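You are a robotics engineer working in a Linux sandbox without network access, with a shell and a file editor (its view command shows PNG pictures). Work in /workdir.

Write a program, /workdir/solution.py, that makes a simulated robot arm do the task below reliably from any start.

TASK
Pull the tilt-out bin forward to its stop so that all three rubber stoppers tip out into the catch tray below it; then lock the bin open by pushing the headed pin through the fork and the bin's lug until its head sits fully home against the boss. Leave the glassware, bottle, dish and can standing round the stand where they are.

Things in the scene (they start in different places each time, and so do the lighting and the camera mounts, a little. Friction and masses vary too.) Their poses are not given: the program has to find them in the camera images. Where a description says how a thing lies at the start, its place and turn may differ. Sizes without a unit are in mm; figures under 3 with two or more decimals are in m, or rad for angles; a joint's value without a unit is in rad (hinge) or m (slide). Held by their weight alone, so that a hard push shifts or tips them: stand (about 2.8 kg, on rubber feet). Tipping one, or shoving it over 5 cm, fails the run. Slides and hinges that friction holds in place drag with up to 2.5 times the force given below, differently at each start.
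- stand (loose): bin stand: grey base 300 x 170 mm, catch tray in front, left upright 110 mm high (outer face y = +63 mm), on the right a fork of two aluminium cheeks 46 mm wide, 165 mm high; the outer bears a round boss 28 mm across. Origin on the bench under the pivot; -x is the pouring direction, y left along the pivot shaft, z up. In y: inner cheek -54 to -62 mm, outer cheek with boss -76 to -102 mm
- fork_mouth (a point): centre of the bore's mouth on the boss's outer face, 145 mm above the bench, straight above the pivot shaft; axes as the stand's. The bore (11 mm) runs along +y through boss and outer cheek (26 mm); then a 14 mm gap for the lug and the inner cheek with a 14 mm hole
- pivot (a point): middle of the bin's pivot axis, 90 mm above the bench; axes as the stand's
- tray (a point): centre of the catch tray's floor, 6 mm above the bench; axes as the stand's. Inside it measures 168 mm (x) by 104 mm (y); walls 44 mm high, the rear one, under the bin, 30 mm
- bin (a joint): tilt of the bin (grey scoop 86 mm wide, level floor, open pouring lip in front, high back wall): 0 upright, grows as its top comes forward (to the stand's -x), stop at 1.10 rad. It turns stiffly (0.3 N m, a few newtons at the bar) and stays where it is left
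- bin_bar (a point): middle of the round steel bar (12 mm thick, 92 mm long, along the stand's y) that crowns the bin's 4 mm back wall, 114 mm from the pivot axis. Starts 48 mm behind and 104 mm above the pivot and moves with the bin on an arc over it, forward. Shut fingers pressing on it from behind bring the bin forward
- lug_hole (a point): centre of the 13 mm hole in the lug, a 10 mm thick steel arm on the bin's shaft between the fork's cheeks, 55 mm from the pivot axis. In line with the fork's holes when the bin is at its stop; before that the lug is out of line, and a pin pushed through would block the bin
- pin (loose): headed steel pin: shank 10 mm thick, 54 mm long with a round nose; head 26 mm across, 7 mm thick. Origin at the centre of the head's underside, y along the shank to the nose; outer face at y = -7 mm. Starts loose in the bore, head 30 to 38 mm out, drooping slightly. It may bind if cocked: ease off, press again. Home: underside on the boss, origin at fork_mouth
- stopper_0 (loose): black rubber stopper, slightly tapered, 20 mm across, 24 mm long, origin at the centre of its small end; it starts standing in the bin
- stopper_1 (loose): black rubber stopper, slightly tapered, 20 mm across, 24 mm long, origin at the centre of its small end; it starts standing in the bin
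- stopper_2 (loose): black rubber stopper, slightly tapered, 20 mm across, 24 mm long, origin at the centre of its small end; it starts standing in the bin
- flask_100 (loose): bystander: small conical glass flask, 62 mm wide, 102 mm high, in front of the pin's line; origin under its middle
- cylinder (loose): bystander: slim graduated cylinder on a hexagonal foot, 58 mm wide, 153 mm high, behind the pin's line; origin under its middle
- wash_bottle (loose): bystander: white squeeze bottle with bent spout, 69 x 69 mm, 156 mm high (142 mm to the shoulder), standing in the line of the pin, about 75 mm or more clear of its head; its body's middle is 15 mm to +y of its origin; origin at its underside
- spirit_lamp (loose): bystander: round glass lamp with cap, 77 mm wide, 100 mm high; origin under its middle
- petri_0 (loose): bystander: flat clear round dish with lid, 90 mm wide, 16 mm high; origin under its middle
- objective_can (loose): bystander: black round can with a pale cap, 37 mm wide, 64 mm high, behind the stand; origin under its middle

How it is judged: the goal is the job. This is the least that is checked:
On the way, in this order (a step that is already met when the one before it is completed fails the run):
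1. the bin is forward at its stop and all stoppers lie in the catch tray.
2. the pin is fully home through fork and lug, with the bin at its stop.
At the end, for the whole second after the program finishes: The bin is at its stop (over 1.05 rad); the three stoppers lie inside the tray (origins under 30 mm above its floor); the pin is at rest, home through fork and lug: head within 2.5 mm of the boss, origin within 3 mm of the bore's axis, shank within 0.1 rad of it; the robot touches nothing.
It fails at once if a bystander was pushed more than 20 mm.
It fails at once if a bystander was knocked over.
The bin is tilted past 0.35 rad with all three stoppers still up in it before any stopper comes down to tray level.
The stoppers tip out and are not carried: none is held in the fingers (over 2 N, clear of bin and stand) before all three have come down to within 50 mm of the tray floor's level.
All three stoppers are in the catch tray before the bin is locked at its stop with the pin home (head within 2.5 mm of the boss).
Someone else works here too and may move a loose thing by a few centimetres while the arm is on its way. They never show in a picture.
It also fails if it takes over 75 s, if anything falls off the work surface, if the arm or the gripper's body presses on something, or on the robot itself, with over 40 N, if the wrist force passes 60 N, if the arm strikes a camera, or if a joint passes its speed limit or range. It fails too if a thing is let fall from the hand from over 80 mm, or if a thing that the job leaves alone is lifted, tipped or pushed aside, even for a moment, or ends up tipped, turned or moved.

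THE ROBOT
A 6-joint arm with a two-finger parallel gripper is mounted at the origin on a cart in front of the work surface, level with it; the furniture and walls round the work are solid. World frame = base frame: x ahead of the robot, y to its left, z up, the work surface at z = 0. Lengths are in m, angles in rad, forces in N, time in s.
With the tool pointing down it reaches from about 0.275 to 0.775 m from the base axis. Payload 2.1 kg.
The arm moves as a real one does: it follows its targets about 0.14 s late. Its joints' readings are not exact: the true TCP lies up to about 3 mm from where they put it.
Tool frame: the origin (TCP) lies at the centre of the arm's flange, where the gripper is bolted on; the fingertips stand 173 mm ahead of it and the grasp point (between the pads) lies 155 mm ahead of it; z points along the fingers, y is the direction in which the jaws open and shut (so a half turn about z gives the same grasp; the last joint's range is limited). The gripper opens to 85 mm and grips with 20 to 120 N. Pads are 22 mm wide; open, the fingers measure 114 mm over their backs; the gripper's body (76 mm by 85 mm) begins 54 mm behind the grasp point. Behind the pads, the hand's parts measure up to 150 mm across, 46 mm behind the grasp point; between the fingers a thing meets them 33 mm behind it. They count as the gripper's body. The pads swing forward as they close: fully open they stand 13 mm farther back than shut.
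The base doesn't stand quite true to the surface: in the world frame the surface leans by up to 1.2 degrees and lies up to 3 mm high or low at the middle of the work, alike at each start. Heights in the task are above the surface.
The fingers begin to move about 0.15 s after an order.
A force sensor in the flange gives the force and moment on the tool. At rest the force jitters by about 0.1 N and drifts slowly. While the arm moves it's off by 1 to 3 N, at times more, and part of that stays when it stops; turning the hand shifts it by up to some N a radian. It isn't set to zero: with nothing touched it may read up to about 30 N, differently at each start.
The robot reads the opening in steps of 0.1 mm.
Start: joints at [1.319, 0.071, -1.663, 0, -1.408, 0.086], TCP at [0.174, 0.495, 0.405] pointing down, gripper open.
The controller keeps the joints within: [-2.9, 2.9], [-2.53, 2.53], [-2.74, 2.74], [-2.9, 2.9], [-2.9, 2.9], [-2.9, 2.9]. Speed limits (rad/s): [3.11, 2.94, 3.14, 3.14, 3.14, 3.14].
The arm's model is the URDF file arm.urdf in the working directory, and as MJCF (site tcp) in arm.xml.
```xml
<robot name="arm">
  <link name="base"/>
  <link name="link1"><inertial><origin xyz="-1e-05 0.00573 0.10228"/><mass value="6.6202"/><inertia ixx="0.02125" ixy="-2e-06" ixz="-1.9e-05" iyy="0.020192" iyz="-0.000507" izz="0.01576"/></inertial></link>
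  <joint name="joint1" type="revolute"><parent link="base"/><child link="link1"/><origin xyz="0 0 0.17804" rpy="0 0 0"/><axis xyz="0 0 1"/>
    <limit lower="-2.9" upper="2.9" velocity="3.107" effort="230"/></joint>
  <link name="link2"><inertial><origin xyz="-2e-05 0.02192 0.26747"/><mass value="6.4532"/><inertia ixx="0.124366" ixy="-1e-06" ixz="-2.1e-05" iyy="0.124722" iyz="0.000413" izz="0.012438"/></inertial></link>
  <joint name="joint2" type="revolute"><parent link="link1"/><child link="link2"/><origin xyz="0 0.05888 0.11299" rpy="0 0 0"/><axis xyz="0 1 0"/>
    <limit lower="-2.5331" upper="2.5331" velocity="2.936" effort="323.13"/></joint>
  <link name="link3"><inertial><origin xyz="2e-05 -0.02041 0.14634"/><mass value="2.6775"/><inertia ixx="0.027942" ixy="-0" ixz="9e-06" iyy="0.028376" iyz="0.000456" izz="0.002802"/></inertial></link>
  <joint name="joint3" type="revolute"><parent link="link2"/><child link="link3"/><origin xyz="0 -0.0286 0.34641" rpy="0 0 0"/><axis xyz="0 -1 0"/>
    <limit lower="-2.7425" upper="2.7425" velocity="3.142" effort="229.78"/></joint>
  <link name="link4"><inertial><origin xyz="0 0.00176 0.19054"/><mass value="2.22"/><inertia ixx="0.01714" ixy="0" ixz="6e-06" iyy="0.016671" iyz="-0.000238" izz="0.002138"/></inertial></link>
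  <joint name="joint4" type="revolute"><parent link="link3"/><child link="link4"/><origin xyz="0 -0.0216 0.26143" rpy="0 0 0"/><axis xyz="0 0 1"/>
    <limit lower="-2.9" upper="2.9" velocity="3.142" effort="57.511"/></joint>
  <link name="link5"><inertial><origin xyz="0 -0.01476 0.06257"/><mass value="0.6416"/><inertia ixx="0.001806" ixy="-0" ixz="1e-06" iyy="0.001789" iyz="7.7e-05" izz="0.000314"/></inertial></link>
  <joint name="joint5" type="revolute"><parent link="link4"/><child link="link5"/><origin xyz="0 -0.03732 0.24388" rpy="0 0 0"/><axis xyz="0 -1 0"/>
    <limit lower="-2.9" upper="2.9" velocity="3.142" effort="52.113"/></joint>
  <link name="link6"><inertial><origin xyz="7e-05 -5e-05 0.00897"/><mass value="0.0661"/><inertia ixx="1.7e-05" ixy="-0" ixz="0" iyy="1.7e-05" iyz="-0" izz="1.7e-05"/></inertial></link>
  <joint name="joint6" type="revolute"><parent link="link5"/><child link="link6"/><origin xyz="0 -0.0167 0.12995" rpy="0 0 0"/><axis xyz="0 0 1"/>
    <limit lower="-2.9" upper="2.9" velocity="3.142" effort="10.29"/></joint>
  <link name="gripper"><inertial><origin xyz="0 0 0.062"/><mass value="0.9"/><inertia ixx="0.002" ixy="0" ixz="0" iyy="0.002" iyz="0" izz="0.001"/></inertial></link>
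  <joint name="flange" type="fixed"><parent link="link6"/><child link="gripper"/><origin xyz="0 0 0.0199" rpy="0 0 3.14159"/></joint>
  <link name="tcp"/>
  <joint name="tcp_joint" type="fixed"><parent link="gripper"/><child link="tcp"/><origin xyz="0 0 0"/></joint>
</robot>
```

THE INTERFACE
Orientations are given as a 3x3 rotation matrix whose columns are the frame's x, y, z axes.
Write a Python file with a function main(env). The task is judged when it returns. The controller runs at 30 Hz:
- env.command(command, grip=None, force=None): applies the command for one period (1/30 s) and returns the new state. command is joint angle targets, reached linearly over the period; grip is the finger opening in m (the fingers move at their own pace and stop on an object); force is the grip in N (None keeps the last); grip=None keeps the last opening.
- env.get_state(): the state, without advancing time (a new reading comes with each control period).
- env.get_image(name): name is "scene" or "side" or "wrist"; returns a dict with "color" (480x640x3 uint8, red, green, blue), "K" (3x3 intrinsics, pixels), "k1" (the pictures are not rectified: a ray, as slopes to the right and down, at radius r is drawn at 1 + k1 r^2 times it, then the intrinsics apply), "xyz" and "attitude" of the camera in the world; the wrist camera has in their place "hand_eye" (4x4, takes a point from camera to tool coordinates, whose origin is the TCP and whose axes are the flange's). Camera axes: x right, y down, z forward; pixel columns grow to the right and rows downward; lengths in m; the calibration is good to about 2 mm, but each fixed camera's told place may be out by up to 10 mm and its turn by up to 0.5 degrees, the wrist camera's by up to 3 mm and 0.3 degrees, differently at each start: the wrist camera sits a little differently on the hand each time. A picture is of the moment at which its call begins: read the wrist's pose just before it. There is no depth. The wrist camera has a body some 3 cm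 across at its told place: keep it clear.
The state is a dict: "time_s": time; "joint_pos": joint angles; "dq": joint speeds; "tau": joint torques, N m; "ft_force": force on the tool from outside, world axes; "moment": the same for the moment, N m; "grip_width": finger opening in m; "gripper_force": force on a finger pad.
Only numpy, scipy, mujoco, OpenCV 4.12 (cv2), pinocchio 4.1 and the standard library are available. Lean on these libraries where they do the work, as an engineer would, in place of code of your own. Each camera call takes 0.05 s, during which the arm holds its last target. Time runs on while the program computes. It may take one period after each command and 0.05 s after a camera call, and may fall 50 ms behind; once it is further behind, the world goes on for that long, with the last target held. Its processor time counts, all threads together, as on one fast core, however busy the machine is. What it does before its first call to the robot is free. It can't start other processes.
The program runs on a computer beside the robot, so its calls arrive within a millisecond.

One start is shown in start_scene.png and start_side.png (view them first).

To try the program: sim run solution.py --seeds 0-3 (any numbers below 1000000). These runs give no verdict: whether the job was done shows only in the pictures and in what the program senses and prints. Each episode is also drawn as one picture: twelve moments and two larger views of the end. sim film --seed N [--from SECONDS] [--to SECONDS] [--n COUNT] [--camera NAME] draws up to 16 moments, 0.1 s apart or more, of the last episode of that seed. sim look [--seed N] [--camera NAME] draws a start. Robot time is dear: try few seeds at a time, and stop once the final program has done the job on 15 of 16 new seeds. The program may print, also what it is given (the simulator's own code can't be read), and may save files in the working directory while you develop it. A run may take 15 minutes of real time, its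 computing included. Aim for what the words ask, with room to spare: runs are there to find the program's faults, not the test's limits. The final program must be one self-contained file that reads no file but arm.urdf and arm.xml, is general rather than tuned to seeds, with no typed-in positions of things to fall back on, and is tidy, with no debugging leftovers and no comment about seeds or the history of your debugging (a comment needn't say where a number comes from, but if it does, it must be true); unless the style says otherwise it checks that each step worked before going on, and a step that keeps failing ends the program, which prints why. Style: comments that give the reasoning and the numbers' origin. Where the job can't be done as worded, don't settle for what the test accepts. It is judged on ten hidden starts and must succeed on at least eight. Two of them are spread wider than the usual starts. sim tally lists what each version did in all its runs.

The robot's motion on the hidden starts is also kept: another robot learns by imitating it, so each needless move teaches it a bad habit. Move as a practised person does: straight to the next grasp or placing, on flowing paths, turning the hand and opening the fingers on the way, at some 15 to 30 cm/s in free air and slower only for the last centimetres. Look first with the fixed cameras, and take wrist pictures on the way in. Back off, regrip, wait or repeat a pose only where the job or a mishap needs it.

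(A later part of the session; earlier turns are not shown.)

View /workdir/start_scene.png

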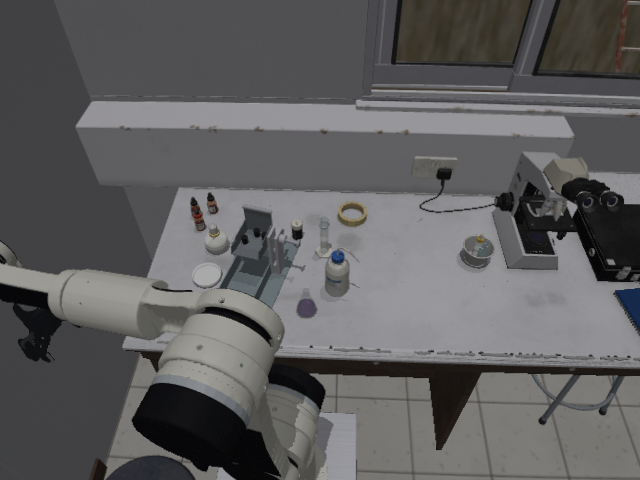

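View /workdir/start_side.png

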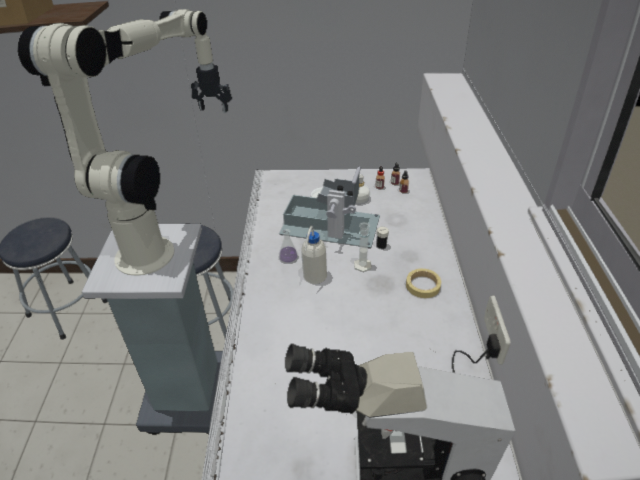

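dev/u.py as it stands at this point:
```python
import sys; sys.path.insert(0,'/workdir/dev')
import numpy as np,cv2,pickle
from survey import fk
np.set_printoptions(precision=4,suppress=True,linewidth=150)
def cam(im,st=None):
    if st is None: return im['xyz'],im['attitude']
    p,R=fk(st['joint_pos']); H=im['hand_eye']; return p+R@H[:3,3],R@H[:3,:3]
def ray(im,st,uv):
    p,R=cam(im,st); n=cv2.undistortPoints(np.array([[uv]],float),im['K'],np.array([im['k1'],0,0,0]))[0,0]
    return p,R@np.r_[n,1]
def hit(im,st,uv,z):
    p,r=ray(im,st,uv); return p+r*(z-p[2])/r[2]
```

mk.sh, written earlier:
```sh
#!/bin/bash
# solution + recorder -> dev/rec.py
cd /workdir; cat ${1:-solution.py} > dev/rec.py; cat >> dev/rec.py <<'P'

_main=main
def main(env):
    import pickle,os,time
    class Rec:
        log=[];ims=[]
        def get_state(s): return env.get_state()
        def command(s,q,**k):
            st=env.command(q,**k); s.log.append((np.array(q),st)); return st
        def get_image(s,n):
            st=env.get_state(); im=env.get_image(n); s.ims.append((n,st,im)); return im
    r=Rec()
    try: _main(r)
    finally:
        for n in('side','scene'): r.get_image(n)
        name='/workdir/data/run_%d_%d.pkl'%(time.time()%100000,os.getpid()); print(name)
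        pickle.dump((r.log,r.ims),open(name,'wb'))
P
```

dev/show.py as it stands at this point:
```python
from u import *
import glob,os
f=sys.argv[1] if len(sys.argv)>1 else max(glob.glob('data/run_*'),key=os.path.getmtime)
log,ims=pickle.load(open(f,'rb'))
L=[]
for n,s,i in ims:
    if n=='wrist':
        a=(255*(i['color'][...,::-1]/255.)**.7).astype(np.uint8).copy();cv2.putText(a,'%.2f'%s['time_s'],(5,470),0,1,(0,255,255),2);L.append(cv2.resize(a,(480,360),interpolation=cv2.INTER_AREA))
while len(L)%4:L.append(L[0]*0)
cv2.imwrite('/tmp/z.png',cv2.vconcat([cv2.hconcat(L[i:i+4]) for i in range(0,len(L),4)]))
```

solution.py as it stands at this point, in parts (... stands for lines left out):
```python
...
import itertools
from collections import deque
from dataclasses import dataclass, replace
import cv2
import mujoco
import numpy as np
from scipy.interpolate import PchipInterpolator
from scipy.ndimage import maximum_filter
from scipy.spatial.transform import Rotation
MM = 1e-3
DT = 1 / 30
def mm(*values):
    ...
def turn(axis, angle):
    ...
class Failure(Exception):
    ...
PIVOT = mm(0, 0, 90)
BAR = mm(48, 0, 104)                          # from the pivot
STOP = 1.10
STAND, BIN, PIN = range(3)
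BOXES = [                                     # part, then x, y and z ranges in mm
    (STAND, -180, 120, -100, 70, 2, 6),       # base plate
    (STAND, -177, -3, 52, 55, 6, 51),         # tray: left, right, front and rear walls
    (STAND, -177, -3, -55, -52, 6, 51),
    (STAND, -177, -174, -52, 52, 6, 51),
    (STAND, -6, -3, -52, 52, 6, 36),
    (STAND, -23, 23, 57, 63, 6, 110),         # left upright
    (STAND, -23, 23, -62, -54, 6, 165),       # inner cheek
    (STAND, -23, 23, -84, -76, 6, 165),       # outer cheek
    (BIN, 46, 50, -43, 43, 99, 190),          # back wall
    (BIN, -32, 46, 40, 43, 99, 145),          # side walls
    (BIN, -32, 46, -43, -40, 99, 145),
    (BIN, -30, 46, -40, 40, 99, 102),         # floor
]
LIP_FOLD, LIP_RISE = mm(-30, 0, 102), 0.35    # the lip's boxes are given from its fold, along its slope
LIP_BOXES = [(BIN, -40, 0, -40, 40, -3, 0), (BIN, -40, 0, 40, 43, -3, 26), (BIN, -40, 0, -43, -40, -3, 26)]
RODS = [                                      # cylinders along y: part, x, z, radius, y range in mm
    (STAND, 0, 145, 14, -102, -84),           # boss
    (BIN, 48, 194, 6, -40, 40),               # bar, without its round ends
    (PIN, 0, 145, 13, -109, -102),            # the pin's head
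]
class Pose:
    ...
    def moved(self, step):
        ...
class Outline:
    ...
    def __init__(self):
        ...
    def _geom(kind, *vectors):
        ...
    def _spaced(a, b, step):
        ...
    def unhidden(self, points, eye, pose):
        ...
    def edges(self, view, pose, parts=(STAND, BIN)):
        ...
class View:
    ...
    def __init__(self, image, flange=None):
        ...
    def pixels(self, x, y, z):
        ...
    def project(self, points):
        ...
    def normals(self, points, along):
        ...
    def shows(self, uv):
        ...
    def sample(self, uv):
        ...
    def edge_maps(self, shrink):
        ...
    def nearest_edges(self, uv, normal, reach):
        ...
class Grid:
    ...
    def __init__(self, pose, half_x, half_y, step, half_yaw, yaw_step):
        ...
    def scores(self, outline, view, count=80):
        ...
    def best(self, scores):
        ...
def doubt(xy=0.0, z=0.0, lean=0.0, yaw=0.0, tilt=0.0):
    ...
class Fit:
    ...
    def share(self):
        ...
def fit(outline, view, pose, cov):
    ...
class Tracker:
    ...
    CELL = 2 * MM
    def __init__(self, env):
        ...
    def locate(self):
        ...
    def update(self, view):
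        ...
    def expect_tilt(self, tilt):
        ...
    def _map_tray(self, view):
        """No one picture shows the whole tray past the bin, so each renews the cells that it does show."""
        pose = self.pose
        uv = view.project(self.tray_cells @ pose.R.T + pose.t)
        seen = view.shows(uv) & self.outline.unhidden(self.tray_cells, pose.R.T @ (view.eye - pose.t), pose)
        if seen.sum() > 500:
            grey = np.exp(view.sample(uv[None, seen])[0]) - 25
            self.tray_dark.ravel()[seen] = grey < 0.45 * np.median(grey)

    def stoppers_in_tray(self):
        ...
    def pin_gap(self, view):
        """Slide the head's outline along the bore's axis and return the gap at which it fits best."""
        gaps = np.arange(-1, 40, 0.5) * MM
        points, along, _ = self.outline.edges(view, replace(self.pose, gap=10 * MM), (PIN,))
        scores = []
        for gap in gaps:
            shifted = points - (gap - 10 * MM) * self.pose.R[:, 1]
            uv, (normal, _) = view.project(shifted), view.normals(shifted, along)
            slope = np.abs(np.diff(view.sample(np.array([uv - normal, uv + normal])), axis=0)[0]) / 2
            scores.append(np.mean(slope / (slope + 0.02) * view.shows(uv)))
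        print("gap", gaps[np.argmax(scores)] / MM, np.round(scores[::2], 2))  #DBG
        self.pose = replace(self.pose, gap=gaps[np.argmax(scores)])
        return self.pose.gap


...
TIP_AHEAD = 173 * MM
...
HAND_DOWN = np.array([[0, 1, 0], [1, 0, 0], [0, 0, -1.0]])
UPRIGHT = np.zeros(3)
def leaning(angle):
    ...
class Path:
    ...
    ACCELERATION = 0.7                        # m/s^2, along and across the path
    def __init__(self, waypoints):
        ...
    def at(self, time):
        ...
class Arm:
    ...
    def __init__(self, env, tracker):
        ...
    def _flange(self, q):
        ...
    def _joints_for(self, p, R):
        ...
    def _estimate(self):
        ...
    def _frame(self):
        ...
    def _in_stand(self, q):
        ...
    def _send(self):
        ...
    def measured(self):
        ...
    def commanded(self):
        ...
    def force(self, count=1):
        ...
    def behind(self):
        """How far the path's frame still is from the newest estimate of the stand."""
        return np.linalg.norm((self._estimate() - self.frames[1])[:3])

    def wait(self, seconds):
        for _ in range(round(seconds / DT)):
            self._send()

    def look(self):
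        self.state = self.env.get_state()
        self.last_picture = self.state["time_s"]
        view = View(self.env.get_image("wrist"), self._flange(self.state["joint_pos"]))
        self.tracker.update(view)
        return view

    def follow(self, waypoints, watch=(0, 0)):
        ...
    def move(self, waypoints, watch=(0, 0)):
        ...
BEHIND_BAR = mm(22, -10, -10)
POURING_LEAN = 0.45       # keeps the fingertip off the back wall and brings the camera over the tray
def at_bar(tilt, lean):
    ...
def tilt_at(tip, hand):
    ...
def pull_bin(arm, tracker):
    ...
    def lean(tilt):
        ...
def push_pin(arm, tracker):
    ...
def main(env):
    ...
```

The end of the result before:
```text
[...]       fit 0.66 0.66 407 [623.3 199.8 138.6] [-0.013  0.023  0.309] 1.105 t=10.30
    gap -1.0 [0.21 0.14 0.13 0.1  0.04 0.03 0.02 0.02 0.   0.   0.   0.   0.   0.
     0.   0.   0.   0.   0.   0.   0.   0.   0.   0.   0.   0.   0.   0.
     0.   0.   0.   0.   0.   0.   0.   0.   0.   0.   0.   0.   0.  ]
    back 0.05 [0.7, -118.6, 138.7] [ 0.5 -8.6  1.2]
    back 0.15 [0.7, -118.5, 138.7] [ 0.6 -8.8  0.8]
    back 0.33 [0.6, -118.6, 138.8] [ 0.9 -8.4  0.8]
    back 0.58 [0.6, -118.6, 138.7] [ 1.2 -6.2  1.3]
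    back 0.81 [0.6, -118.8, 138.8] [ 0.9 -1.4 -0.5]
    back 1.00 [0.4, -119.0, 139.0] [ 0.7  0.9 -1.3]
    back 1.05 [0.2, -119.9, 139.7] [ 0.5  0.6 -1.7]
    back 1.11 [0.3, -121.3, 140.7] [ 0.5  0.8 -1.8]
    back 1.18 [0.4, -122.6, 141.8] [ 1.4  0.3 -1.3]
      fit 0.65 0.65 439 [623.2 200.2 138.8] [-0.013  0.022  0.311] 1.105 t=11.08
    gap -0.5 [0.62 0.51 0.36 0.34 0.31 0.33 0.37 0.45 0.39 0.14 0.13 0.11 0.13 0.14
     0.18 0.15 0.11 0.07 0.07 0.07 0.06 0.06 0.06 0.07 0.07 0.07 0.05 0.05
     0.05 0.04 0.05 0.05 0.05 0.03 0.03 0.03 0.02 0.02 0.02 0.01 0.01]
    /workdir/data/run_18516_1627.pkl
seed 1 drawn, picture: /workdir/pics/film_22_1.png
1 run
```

```bash
cd /workdir; cat > dev/replay.py <<'E'
from u import *
import glob,os,io,contextlib
sys.path.insert(0,'/workdir')
import solution as S
def replay(f,cb=None):
    log,ims=pickle.load(open(f,'rb'))
    class Env:
        def get_image(s,n): return next(i for m,_,i in ims if m==n)
        def get_state(s): return s.st
    e=Env();T=S.Tracker(e);T.locate();last=0
    for n,s,i in ims:
        if n!='wrist':continue
        e.st=s
        if last and s['time_s']-last>1.5 and T.pose.tilt<.5:T.expect_tilt(1.1)
        last=s['time_s'];v=S.View(i,fk(s['joint_pos']));T.update(v)
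        if cb:cb(T,v,i,s)
    return T
if __name__=='__main__':
    rows=[]
    for f in sys.argv[1:] or [max(glob.glob('data/run_*'),key=os.path.getmtime)]:
        L=[]
        def cb(T,v,i,s):
            if T.pose.tilt>1 and len(L)<6:
                uv=v.project(T.tray_cells@T.pose.R.T+T.pose.t).astype(np.float32).reshape(*T.tray_dark.shape,2)
                a=cv2.remap(i['color'][...,::-1].copy(),uv,None,1);a=(255*(a/255)**.6).astype(np.uint8)
                L.append(cv2.hconcat([a,cv2.cvtColor(T.tray_dark*255,8)]))
        with contextlib.redirect_stdout(io.StringIO()):T=replay(f,cb)
        print(f,T.stoppers_in_tray());rows.append(cv2.hconcat(L+[L[0]*0]*(6-len(L))))
    cv2.imwrite('/tmp/z.png',cv2.resize(cv2.vconcat(rows),None,fx=2.5,fy=2.5,interpolation=0))
E
python dev/replay.py data/run_*
```

View /tmp/z.png

```text
areas [208. 232. 444.]
data/run_18195_1555.pkl 3
areas [204. 144. 428.  48.]
data/run_18516_1627.pkl 3
```

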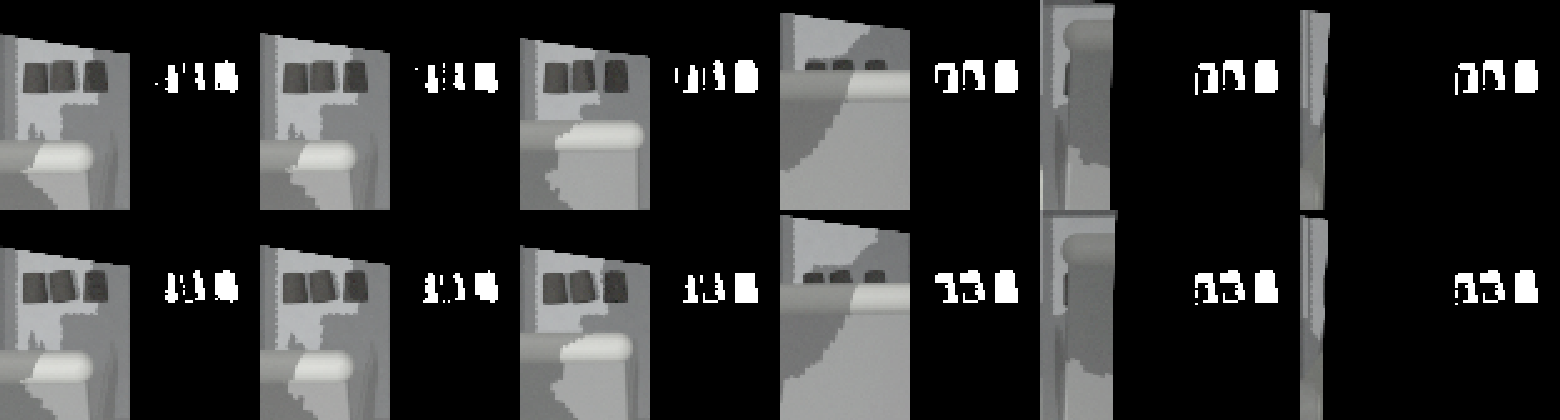

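```bash
cd /workdir; python - <<'E'
s=open('solution.py').read()
s=s.replace("grey < 0.45 *","grey < 0.62 *")
s=s.replace('''    def look(self):
''','''    def ease(self):
        """Stop pressing. The target runs 0.14 s ahead of the arm, so it is brought back to where the arm is."""
        self.target = np.array(self.state["joint_pos"])
        self._send()

    def look(self):
''')
a=s.index("    drag = []")
s=s[:a]+'''    drag, at_stop, peak = [0.0], False, 0
    for progress in arm.follow(way, watch=(0.8, 3.5)):
        if progress < 3:
            zero = arm.force(5)               # the offset changes as the hand turns, so it is taken late
            continue
        force, tilt = arm.force() - zero, tilt_at(*arm.measured())
        push = force @ (np.cos(tilt), 0, np.sin(tilt))
        peak = max(peak, np.linalg.norm(force))  #DBG
        # Lost sight of the stand, saw it jump with the fingers already low, or met more than the
        # hinge can explain (0.75 N m at most is 7 N at the bar, and as much again in rubbing).
        if not tracker.confirmed or arm.behind() > 12 * MM or np.linalg.norm(force) > 20:
            break
        if tilt < 1.02:
            drag.append(push)
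        elif push > np.median(drag[-8:]) + 5:
            at_stop = True
            break
    print("pull", at_stop, "%.2f tilt %.3f drag %.1f peak %.1f" % (progress, tilt, np.median(drag[-8:]), peak), force.round(1))  #DBG
    arm.ease()
    tracker.expect_tilt(np.clip(tilt, start, STOP))
    arm.look()
    return at_stop and tracker.pose.tilt > 1.07


def lift(arm, height=215 * MM):
    """Up and a little back, off the bar and clear of everything on the stand."""
    tip, hand = arm.commanded()
    arm.move([((tip[0] + 10 * MM, tip[1], max(height, tip[2] + 10 * MM)), hand, 0.15)])


def tip_bin(arm, tracker):
    for _ in range(3):
        if pull_bin(arm, tracker):
            return
        print("The bin is not at its stop; trying again.")
        lift(arm)
        if not tracker.confirmed:
            tracker.locate()
    raise Failure("the bin would not come to its stop")


# Fingertip y: the head's face is at -109 at home and up to 38 further out, and the pads' side
# is 11 from the fingers' axis. Their tip passes 7 under the bore's axis, covering the head's middle.
HOME_Y, CLEAR_Y, PUSH_Z = mm(-120, -167, 138)


def go_to_pin(arm):
    """Off the bar along the back wall's normal, and over the 165 mm fork, looking at the tray and the fork."""
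    tip, hand = arm.commanded()
    return [(tip + mm(6, -2, 13), hand, 0.15), (mm(-25, -105, 200), hand / 4, 0.25)]


def press(arm, way, free_until, watch=(0, 0)):
    """Follow `way`, then on along the bore's axis until the pin resists. True if that is at home."""
    way = way + [((0, HOME_Y - 5 * MM, PUSH_Z), UPRIGHT, 0.035), ((0, HOME_Y + 7 * MM, PUSH_Z), UPRIGHT, 0.010)]
    peak = 0  #DBG
    for progress in arm.follow(way, watch):
        if progress < free_until:
            zero = arm.force(4)
            continue
        force = arm.force() - zero
        # Rubber fingers holding the head off the axis cock the pin, so yield sideways (2 mm/s per N).
        across = (force - np.clip(force, -1, 1)) * (1, 0, 1)
        arm.give = np.clip(arm.give + across * 2 * MM * DT, -3 * MM, 3 * MM)
        if arm.measured()[0][1] < -0.124: peak = max(peak, -force[1])  #DBG
        # 6 N seats the pin; about 14 N at this height would begin to tip the 2.8 kg stand.
        if -force[1] > 6:
            break
    print("press %.2f" % progress, np.round(arm.measured()[0] / MM, 1), force.round(1), (arm.give / MM).round(1), "drag %.1f" % peak)  #DBG
    arm.ease()
    return arm.measured()[0][1] > HOME_Y - 4 * MM


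def push_pin(arm, tracker):
    way = go_to_pin(arm) + [((0, CLEAR_Y, 175 * MM), UPRIGHT, 0.2), ((0, CLEAR_Y, 142 * MM), UPRIGHT, 0.15),
           ((0, CLEAR_Y + 4 * MM, PUSH_Z - 3 * MM), UPRIGHT, 0.06), ((0, -157 * MM, PUSH_Z - 3 * MM), UPRIGHT, 0.035),
           ((0, -146 * MM, PUSH_Z), UPRIGHT, 0.035)]
    press(arm, way, 5.3, (0.9, 3.3))
    print("stoppers", tracker.stoppers_in_tray())
    tip, hand = arm.commanded()
    arm.move([(tip + mm(0, -6, 3), UPRIGHT, 0.1), (tip + mm(0, -10, 60), UPRIGHT, 0.2)])
    tracker.pin_gap(arm.look())


def main(env):
    cv2.setNumThreads(1)
    tracker = Tracker(env)
    arm = Arm(env, tracker)
    try:
        tracker.locate()
        tip_bin(arm, tracker)
        push_pin(arm, tracker)
    except Failure as failure:
        print("Stopped:", failure)
'''
s=s.replace("np.round(scores[::2], 2))","np.round(max(scores), 2), np.round(max(scores[10:]), 2))")
open('solution.py','w').write(s)
E
dev/mk.sh; sim run dev/rec.py --seeds 2-7
```

```text
seed 2: ran (12.65 s, 0.35 s of it while the program computed)
  peaks (forces smoothed over 0.04 s; joint_speed as a share of its limit): {'wrist_N': 16.24, 'joint_speed': 0.29}
  printed:
    locate 0.49 [array([ 0.595, -0.001,  0.   ]), array([ 0.619, -0.01 ,  0.   ])]
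      fit 0.62 0.62 477 [606.7  -9.8 138.2] [-0.023 -0.004 -0.293] -0.006 t=2.20
      fit 0.56 0.56 535 [608.3  -9.7 138.4] [-0.023  0.001 -0.295] -0.007 t=2.48
      fit 0.59 0.59 627 [609.9  -9.7 138.8] [-0.022  0.009 -0.299] -0.010 t=2.77
      fit 0.53 0.53 681 [610.1  -9.5 138.3] [-0.022  0.008 -0.294] -0.008 t=3.05
      fit 0.59 0.59 636 [610.6  -8.7 138.3] [-0.022  0.007 -0.293] -0.003 t=3.33
      fit 0.57 0.57 457 [610.2  -8.3 139. ] [-0.022  0.005 -0.292] -0.001 t=3.62
    pull True 14.77 tilt 1.123 drag 9.0 peak 17.3 [ 8.7 -2.2 11.6]
      fit 0.64 0.64 494 [609.2 -10.5 137. ] [-0.022  0.005 -0.296] 1.097 t=6.67
      fit 0.64 0.64 488 [609.5 -10.7 136.7] [-0.022  0.005 -0.295] 1.098 t=6.98
      fit 0.55 0.55 473 [609.3 -10.4 136.2] [-0.022  0.005 -0.295] 1.098 t=7.27
      fit 0.62 0.62 321 [609.9 -11.  137.5] [-0.022  0.007 -0.293] 1.103 t=7.55
      fit 0.57 0.57 371 [611.5  -9.8 138.9] [-0.018  0.009 -0.296] 1.104 t=7.83
    press 8.74 [   0.  -118.   138.3] [-1.1 -7.   3.8] [-0.   0.   0.5] drag 1.0
    areas [ 372. 1228. 1100.  424.]
    stoppers 8
      fit 0.68 0.68 450 [611.5  -9.1 140.3] [-0.016  0.01  -0.296] 1.103 t=11.25
    gap 0.0 0.58 0.41
    /workdir/data/run_18659_1697.pkl
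seed 3: ran (13.94 s, 0.19 s of it while the program computed)
  peaks (forces smoothed over 0.04 s; joint_speed as a share of its limit): {'wrist_N': 20.27, 'joint_speed': 0.35}
  printed:
    locate 0.49 [array([ 0.543, -0.095,  0.   ]), array([ 0.552, -0.11 ,  0.   ])]
      fit 0.33 0.60 399 [541.9 -94.4 139.6] [-0.013  0.018  0.046] 0.001 t=2.31
      fit 0.59 0.59 519 [542.8 -93.4 141.5] [-0.015  0.022  0.046] -0.003 t=2.59
      fit 0.63 0.63 637 [543.4 -93.5 141.5] [-0.016  0.023  0.046] -0.002 t=2.88
      fit 0.63 0.63 681 [543.  -93.4 141.4] [-0.017  0.019  0.048] -0.001 t=3.16
      fit 0.60 0.60 627 [542.7 -93.  141.7] [-0.018  0.015  0.051] 0.001 t=3.44
      fit 0.58 0.58 452 [542.7 -92.7 142.6] [-0.016  0.015  0.053] 0.004 t=3.73
    pull False 11.80 tilt 0.787 drag 12.1 peak 21.3 [ 0.3  1.3 21.3]
      fit 0.66 0.66 502 [543.3 -93.9 141.9] [-0.016  0.017  0.049] 0.787 t=5.51
    The bin is not at its stop; trying again.
      fit 0.54 0.54 544 [541.9 -93.3 141.9] [-0.017  0.017  0.045] 0.789 t=6.59
      fit 0.58 0.58 555 [541.3 -93.3 142. ] [-0.016  0.015  0.045] 0.797 t=6.88
      fit 0.57 0.57 664 [542.  -93.2 142.7] [-0.016  0.015  0.046] 0.803 t=7.16
      fit 0.64 0.64 596 [542.6 -93.4 142.4] [-0.016  0.015  0.048] 0.808 t=7.44
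      fit 0.62 0.62 439 [542.4 -93.3 143. ] [-0.016  0.015  0.047] 0.809 t=7.72
    pull True 8.60 tilt 1.041 drag 3.2 peak 11.3 [-1.1  1.2 11.2]
      fit 0.57 0.57 505 [543.1 -94.2 142.8] [-0.015  0.017  0.046] 1.031 t=8.94
    The bin is not at its stop; trying again.
      fit 0.54 0.54 495 [542.5 -93.6 142. ] [-0.015  0.019  0.044] 1.031 t=10.06
      fit 0.58 0.58 524 [542.1 -93.3 142.6] [-0.015  0.02   0.043] 1.030 t=10.34
      fit 0.59 0.59 628 [542.9 -93.4 143.1] [-0.015  0.02   0.043] 1.033 t=10.62
      fit 0.63 0.63 601 [543.4 -93.9 142.8] [-0.015  0.019  0.045] 1.035 t=10.91
      fit 0.66 0.66 489 [543.2 -93.9 143.1] [-0.014  0.019  0.046] 1.036 t=11.19
    pull True 6.76 tilt 1.058 drag -0.0 peak 5.9 [3.8 0.7 4.4]
      fit 0.57 0.57 478 [543.2 -94.4 143.3] [-0.014  0.02   0.044] 1.040 t=12.07
    The bin is not at its stop; trying again.
    Stopped: the bin would not come to its stop
    /workdir/data/run_18657_1699.pkl
seed 4: ran (11.8 s, 0.22 s of it while the program computed)
  peaks (forces smoothed over 0.04 s; joint_speed as a share of its limit): {'wrist_N': 13.82, 'joint_speed': 0.31}
  printed:
    locate 0.43 [array([0.613, 0.119, 0.   ]), array([0.619, 0.104, 0.   ])]
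      fit 0.36 0.67 607 [622.4 123.4 133.7] [-0.024  0.008 -0.295] -0.004 t=1.87
      fit 0.64 0.64 620 [623.7 123.3 134.1] [-0.024  0.014 -0.299] -0.007 t=2.15
      fit 0.62 0.62 640 [624.4 123.  134. ] [-0.023  0.019 -0.301] -0.006 t=2.43
      fit 0.67 0.67 679 [624.5 123.3 134.3] [-0.023  0.017 -0.299] -0.004 t=2.72
      fit 0.63 0.63 613 [624.5 123.6 135. ] [-0.023  0.014 -0.296] -0.001 t=3.00
    pull True 14.59 tilt 1.112 drag 5.9 peak 12.2 [ 7.4 -2.8  9.2]
      fit 0.62 0.62 495 [625.  121.1 133.7] [-0.024  0.015 -0.301] 1.096 t=6.15
      fit 0.66 0.66 496 [625.4 120.9 133.5] [-0.024  0.016 -0.302] 1.098 t=6.47
      fit 0.57 0.57 474 [625.1 121.3 134.3] [-0.022  0.017 -0.302] 1.099 t=6.75
      fit 0.70 0.70 315 [625.1 122.4 135.3] [-0.022  0.017 -0.299] 1.101 t=7.03
      fit 0.65 0.65 374 [625.4 123.  136.5] [-0.021  0.018 -0.297] 1.100 t=7.32
    press 8.46 [-1.000e-01 -1.210e+02  1.381e+02] [ 0.  -6.4  3.4] [-0.1  0.   0.2] drag 1.8
    areas [180. 456. 428. 476.]
    stoppers 4
      fit 0.66 0.66 430 [625.3 123.1 137.1] [-0.021  0.017 -0.298] 1.099 t=10.40
    gap -0.5 0.61 0.45
    /workdir/data/run_18650_1702.pkl
seed 5: ran (11.9 s, 0.18 s of it while the program computed)
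  peaks (forces smoothed over 0.04 s; joint_speed as a share of its limit): {'wrist_N': 14.04, 'joint_speed': 0.29}
  printed:
    locate 0.46 [array([ 0.536, -0.014,  0.   ]), array([ 0.542, -0.014,  0.   ])]
      fit 0.44 0.61 477 [539.4  -8.7 138.9] [-0.019  0.009 -0.158] -0.004 t=2.00
      fit 0.65 0.65 564 [541.5  -8.3 140.4] [-0.02   0.015 -0.163] -0.012 t=2.28
      fit 0.67 0.67 647 [542.5  -9.  138.2] [-0.019  0.019 -0.164] -0.006 t=2.57
      fit 0.65 0.65 688 [542.9  -8.9 137.7] [-0.018  0.017 -0.16 ] 0.000 t=2.85
      fit 0.65 0.65 608 [542.8  -8.3 138.6] [-0.018  0.014 -0.159] 0.003 t=3.13
    pull True 14.74 tilt 1.121 drag 5.2 peak 11.1 [ 4.9 -1.3  9.2]
      fit 0.56 0.56 495 [542.9 -10.1 138.4] [-0.019  0.014 -0.162] 1.098 t=6.38
      fit 0.61 0.61 494 [543.1 -10.3 138.2] [-0.017  0.015 -0.162] 1.099 t=6.70
      fit 0.60 0.60 469 [543.2  -9.8 139.2] [-0.016  0.016 -0.162] 1.100 t=6.98
      fit 0.71 0.71 320 [543.8  -9.4 140.4] [-0.015  0.016 -0.161] 1.101 t=7.27
      fit 0.66 0.66 372 [544.6  -9.1 140.8] [-0.016  0.016 -0.16 ] 1.099 t=7.55
    press 8.36 [   0.  -122.6  138.4] [-1.3 -6.6  3.9] [-0.   0.   0.7] drag 2.6
    areas [252.  36. 460. 428. 432.]
    stoppers 4
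      fit 0.62 0.62 432 [544.1  -8.9 141. ] [-0.016  0.015 -0.158] 1.098 t=10.50
    gap -0.5 0.68 0.49
    /workdir/data/run_18651_1701.pkl
seed 6: ran (11.77 s, 0.09 s of it while the program computed)
  peaks (forces smoothed over 0.04 s; joint_speed as a share of its limit): {'wrist_N': 12.07, 'joint_speed': 0.3}
  printed:
    locate 0.42 [array([0.532, 0.082, 0.   ]), array([0.532, 0.073, 0.   ])]
      fit 0.44 0.62 428 [519.3  77.6 139.5] [-0.02   0.018 -0.095] -0.005 t=1.68
      fit 0.65 0.65 574 [520.5  78.2 140.4] [-0.02   0.022 -0.098] -0.007 t=1.96
      fit 0.63 0.63 659 [521.4  78.1 140.3] [-0.02   0.024 -0.098] -0.005 t=2.24
      fit 0.66 0.66 732 [521.3  78.4 140.6] [-0.02   0.021 -0.094] -0.003 t=2.52
      fit 0.64 0.64 578 [521.2  79.  141.6] [-0.021  0.017 -0.091] 0.000 t=2.81
    pull True 14.76 tilt 1.143 drag 4.7 peak 12.2 [ 9.5 -1.8  7.4]
      fit 0.62 0.62 491 [520.6  77.  140.3] [-0.02   0.018 -0.096] 1.109 t=6.06
      fit 0.61 0.61 495 [521.1  76.9 139.9] [-0.02   0.02  -0.096] 1.110 t=6.38
      fit 0.63 0.63 468 [521.2  77.4 141.1] [-0.018  0.022 -0.099] 1.108 t=6.66
      fit 0.70 0.70 316 [521.9  78.  141.9] [-0.019  0.021 -0.097] 1.107 t=6.94
      fit 0.61 0.61 377 [522.6  78.3 142.8] [-0.019  0.02  -0.095] 1.105 t=7.22
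    press 8.53 [ 1.000e-01 -1.203e+02  1.385e+02] [-0.7 -6.8  3.2] [-0.   0.   0.2] drag 0.7
    areas [236. 280. 488. 144. 456.]
    stoppers 5
      fit 0.72 0.72 430 [522.5  78.4 143.6] [-0.02   0.019 -0.094] 1.104 t=10.38
    gap -0.5 0.61 0.47
    /workdir/data/run_18707_1732.pkl
seed 7: ran (11.86 s, 0.17 s of it while the program computed)
  peaks (forces smoothed over 0.04 s; joint_speed as a share of its limit): {'wrist_N': 15.15, 'joint_speed': 0.31}
  printed:
    locate 0.43 [array([0.583, 0.119, 0.   ]), array([0.595, 0.119, 0.   ])]
      fit 0.32 0.65 565 [597.3 124.6 137.1] [-0.023  0.009 -0.195] -0.004 t=1.76
      fit 0.63 0.63 605 [598.7 124.7 137.5] [-0.023  0.015 -0.199] -0.007 t=2.04
      fit 0.64 0.64 646 [599.3 124.5 137. ] [-0.023  0.018 -0.201] -0.007 t=2.33
      fit 0.67 0.67 720 [598.8 124.8 137.4] [-0.023  0.015 -0.195] -0.006 t=2.61
      fit 0.64 0.64 573 [599.1 125.3 138.3] [-0.023  0.012 -0.195] -0.002 t=2.89
    pull True 14.72 tilt 1.122 drag 9.6 peak 15.3 [ 5.3 -1.6 14.3]
      fit 0.58 0.58 494 [598.3 123.2 136.8] [-0.024  0.014 -0.201] 1.096 t=6.11
      fit 0.61 0.61 496 [598.6 123.1 136.8] [-0.024  0.016 -0.202] 1.098 t=6.42
      fit 0.65 0.65 466 [598.7 124.2 138.1] [-0.024  0.018 -0.204] 1.099 t=6.71
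      fit 0.68 0.68 319 [599.3 124.7 139.4] [-0.023  0.018 -0.201] 1.099 t=6.99
      fit 0.63 0.63 374 [600.3 124.8 139.9] [-0.021  0.018 -0.201] 1.099 t=7.28
    press 8.55 [ 1.000e-01 -1.202e+02  1.383e+02] [-0.4 -6.2  4.1] [0.  0.  0.4] drag 1.6
    areas [ 40. 120. 408. 472. 464.]
    stoppers 3
      fit 0.57 0.57 431 [600.1 124.8 140.4] [-0.02   0.017 -0.199] 1.098 t=10.46
    gap -1.0 0.64 0.47
    /workdir/data/run_18706_1735.pkl
seed 2 drawn, picture: /workdir/pics/film_28_2.png
seed 3 drawn, picture: /workdir/pics/film_28_3.png
seed 4 drawn, picture: /workdir/pics/film_28_4.png
seed 5 drawn, picture: /workdir/pics/film_28_5.png
seed 6 drawn, picture: /workdir/pics/film_28_6.png
seed 7 drawn, picture: /workdir/pics/film_28_7.png
6 run
```

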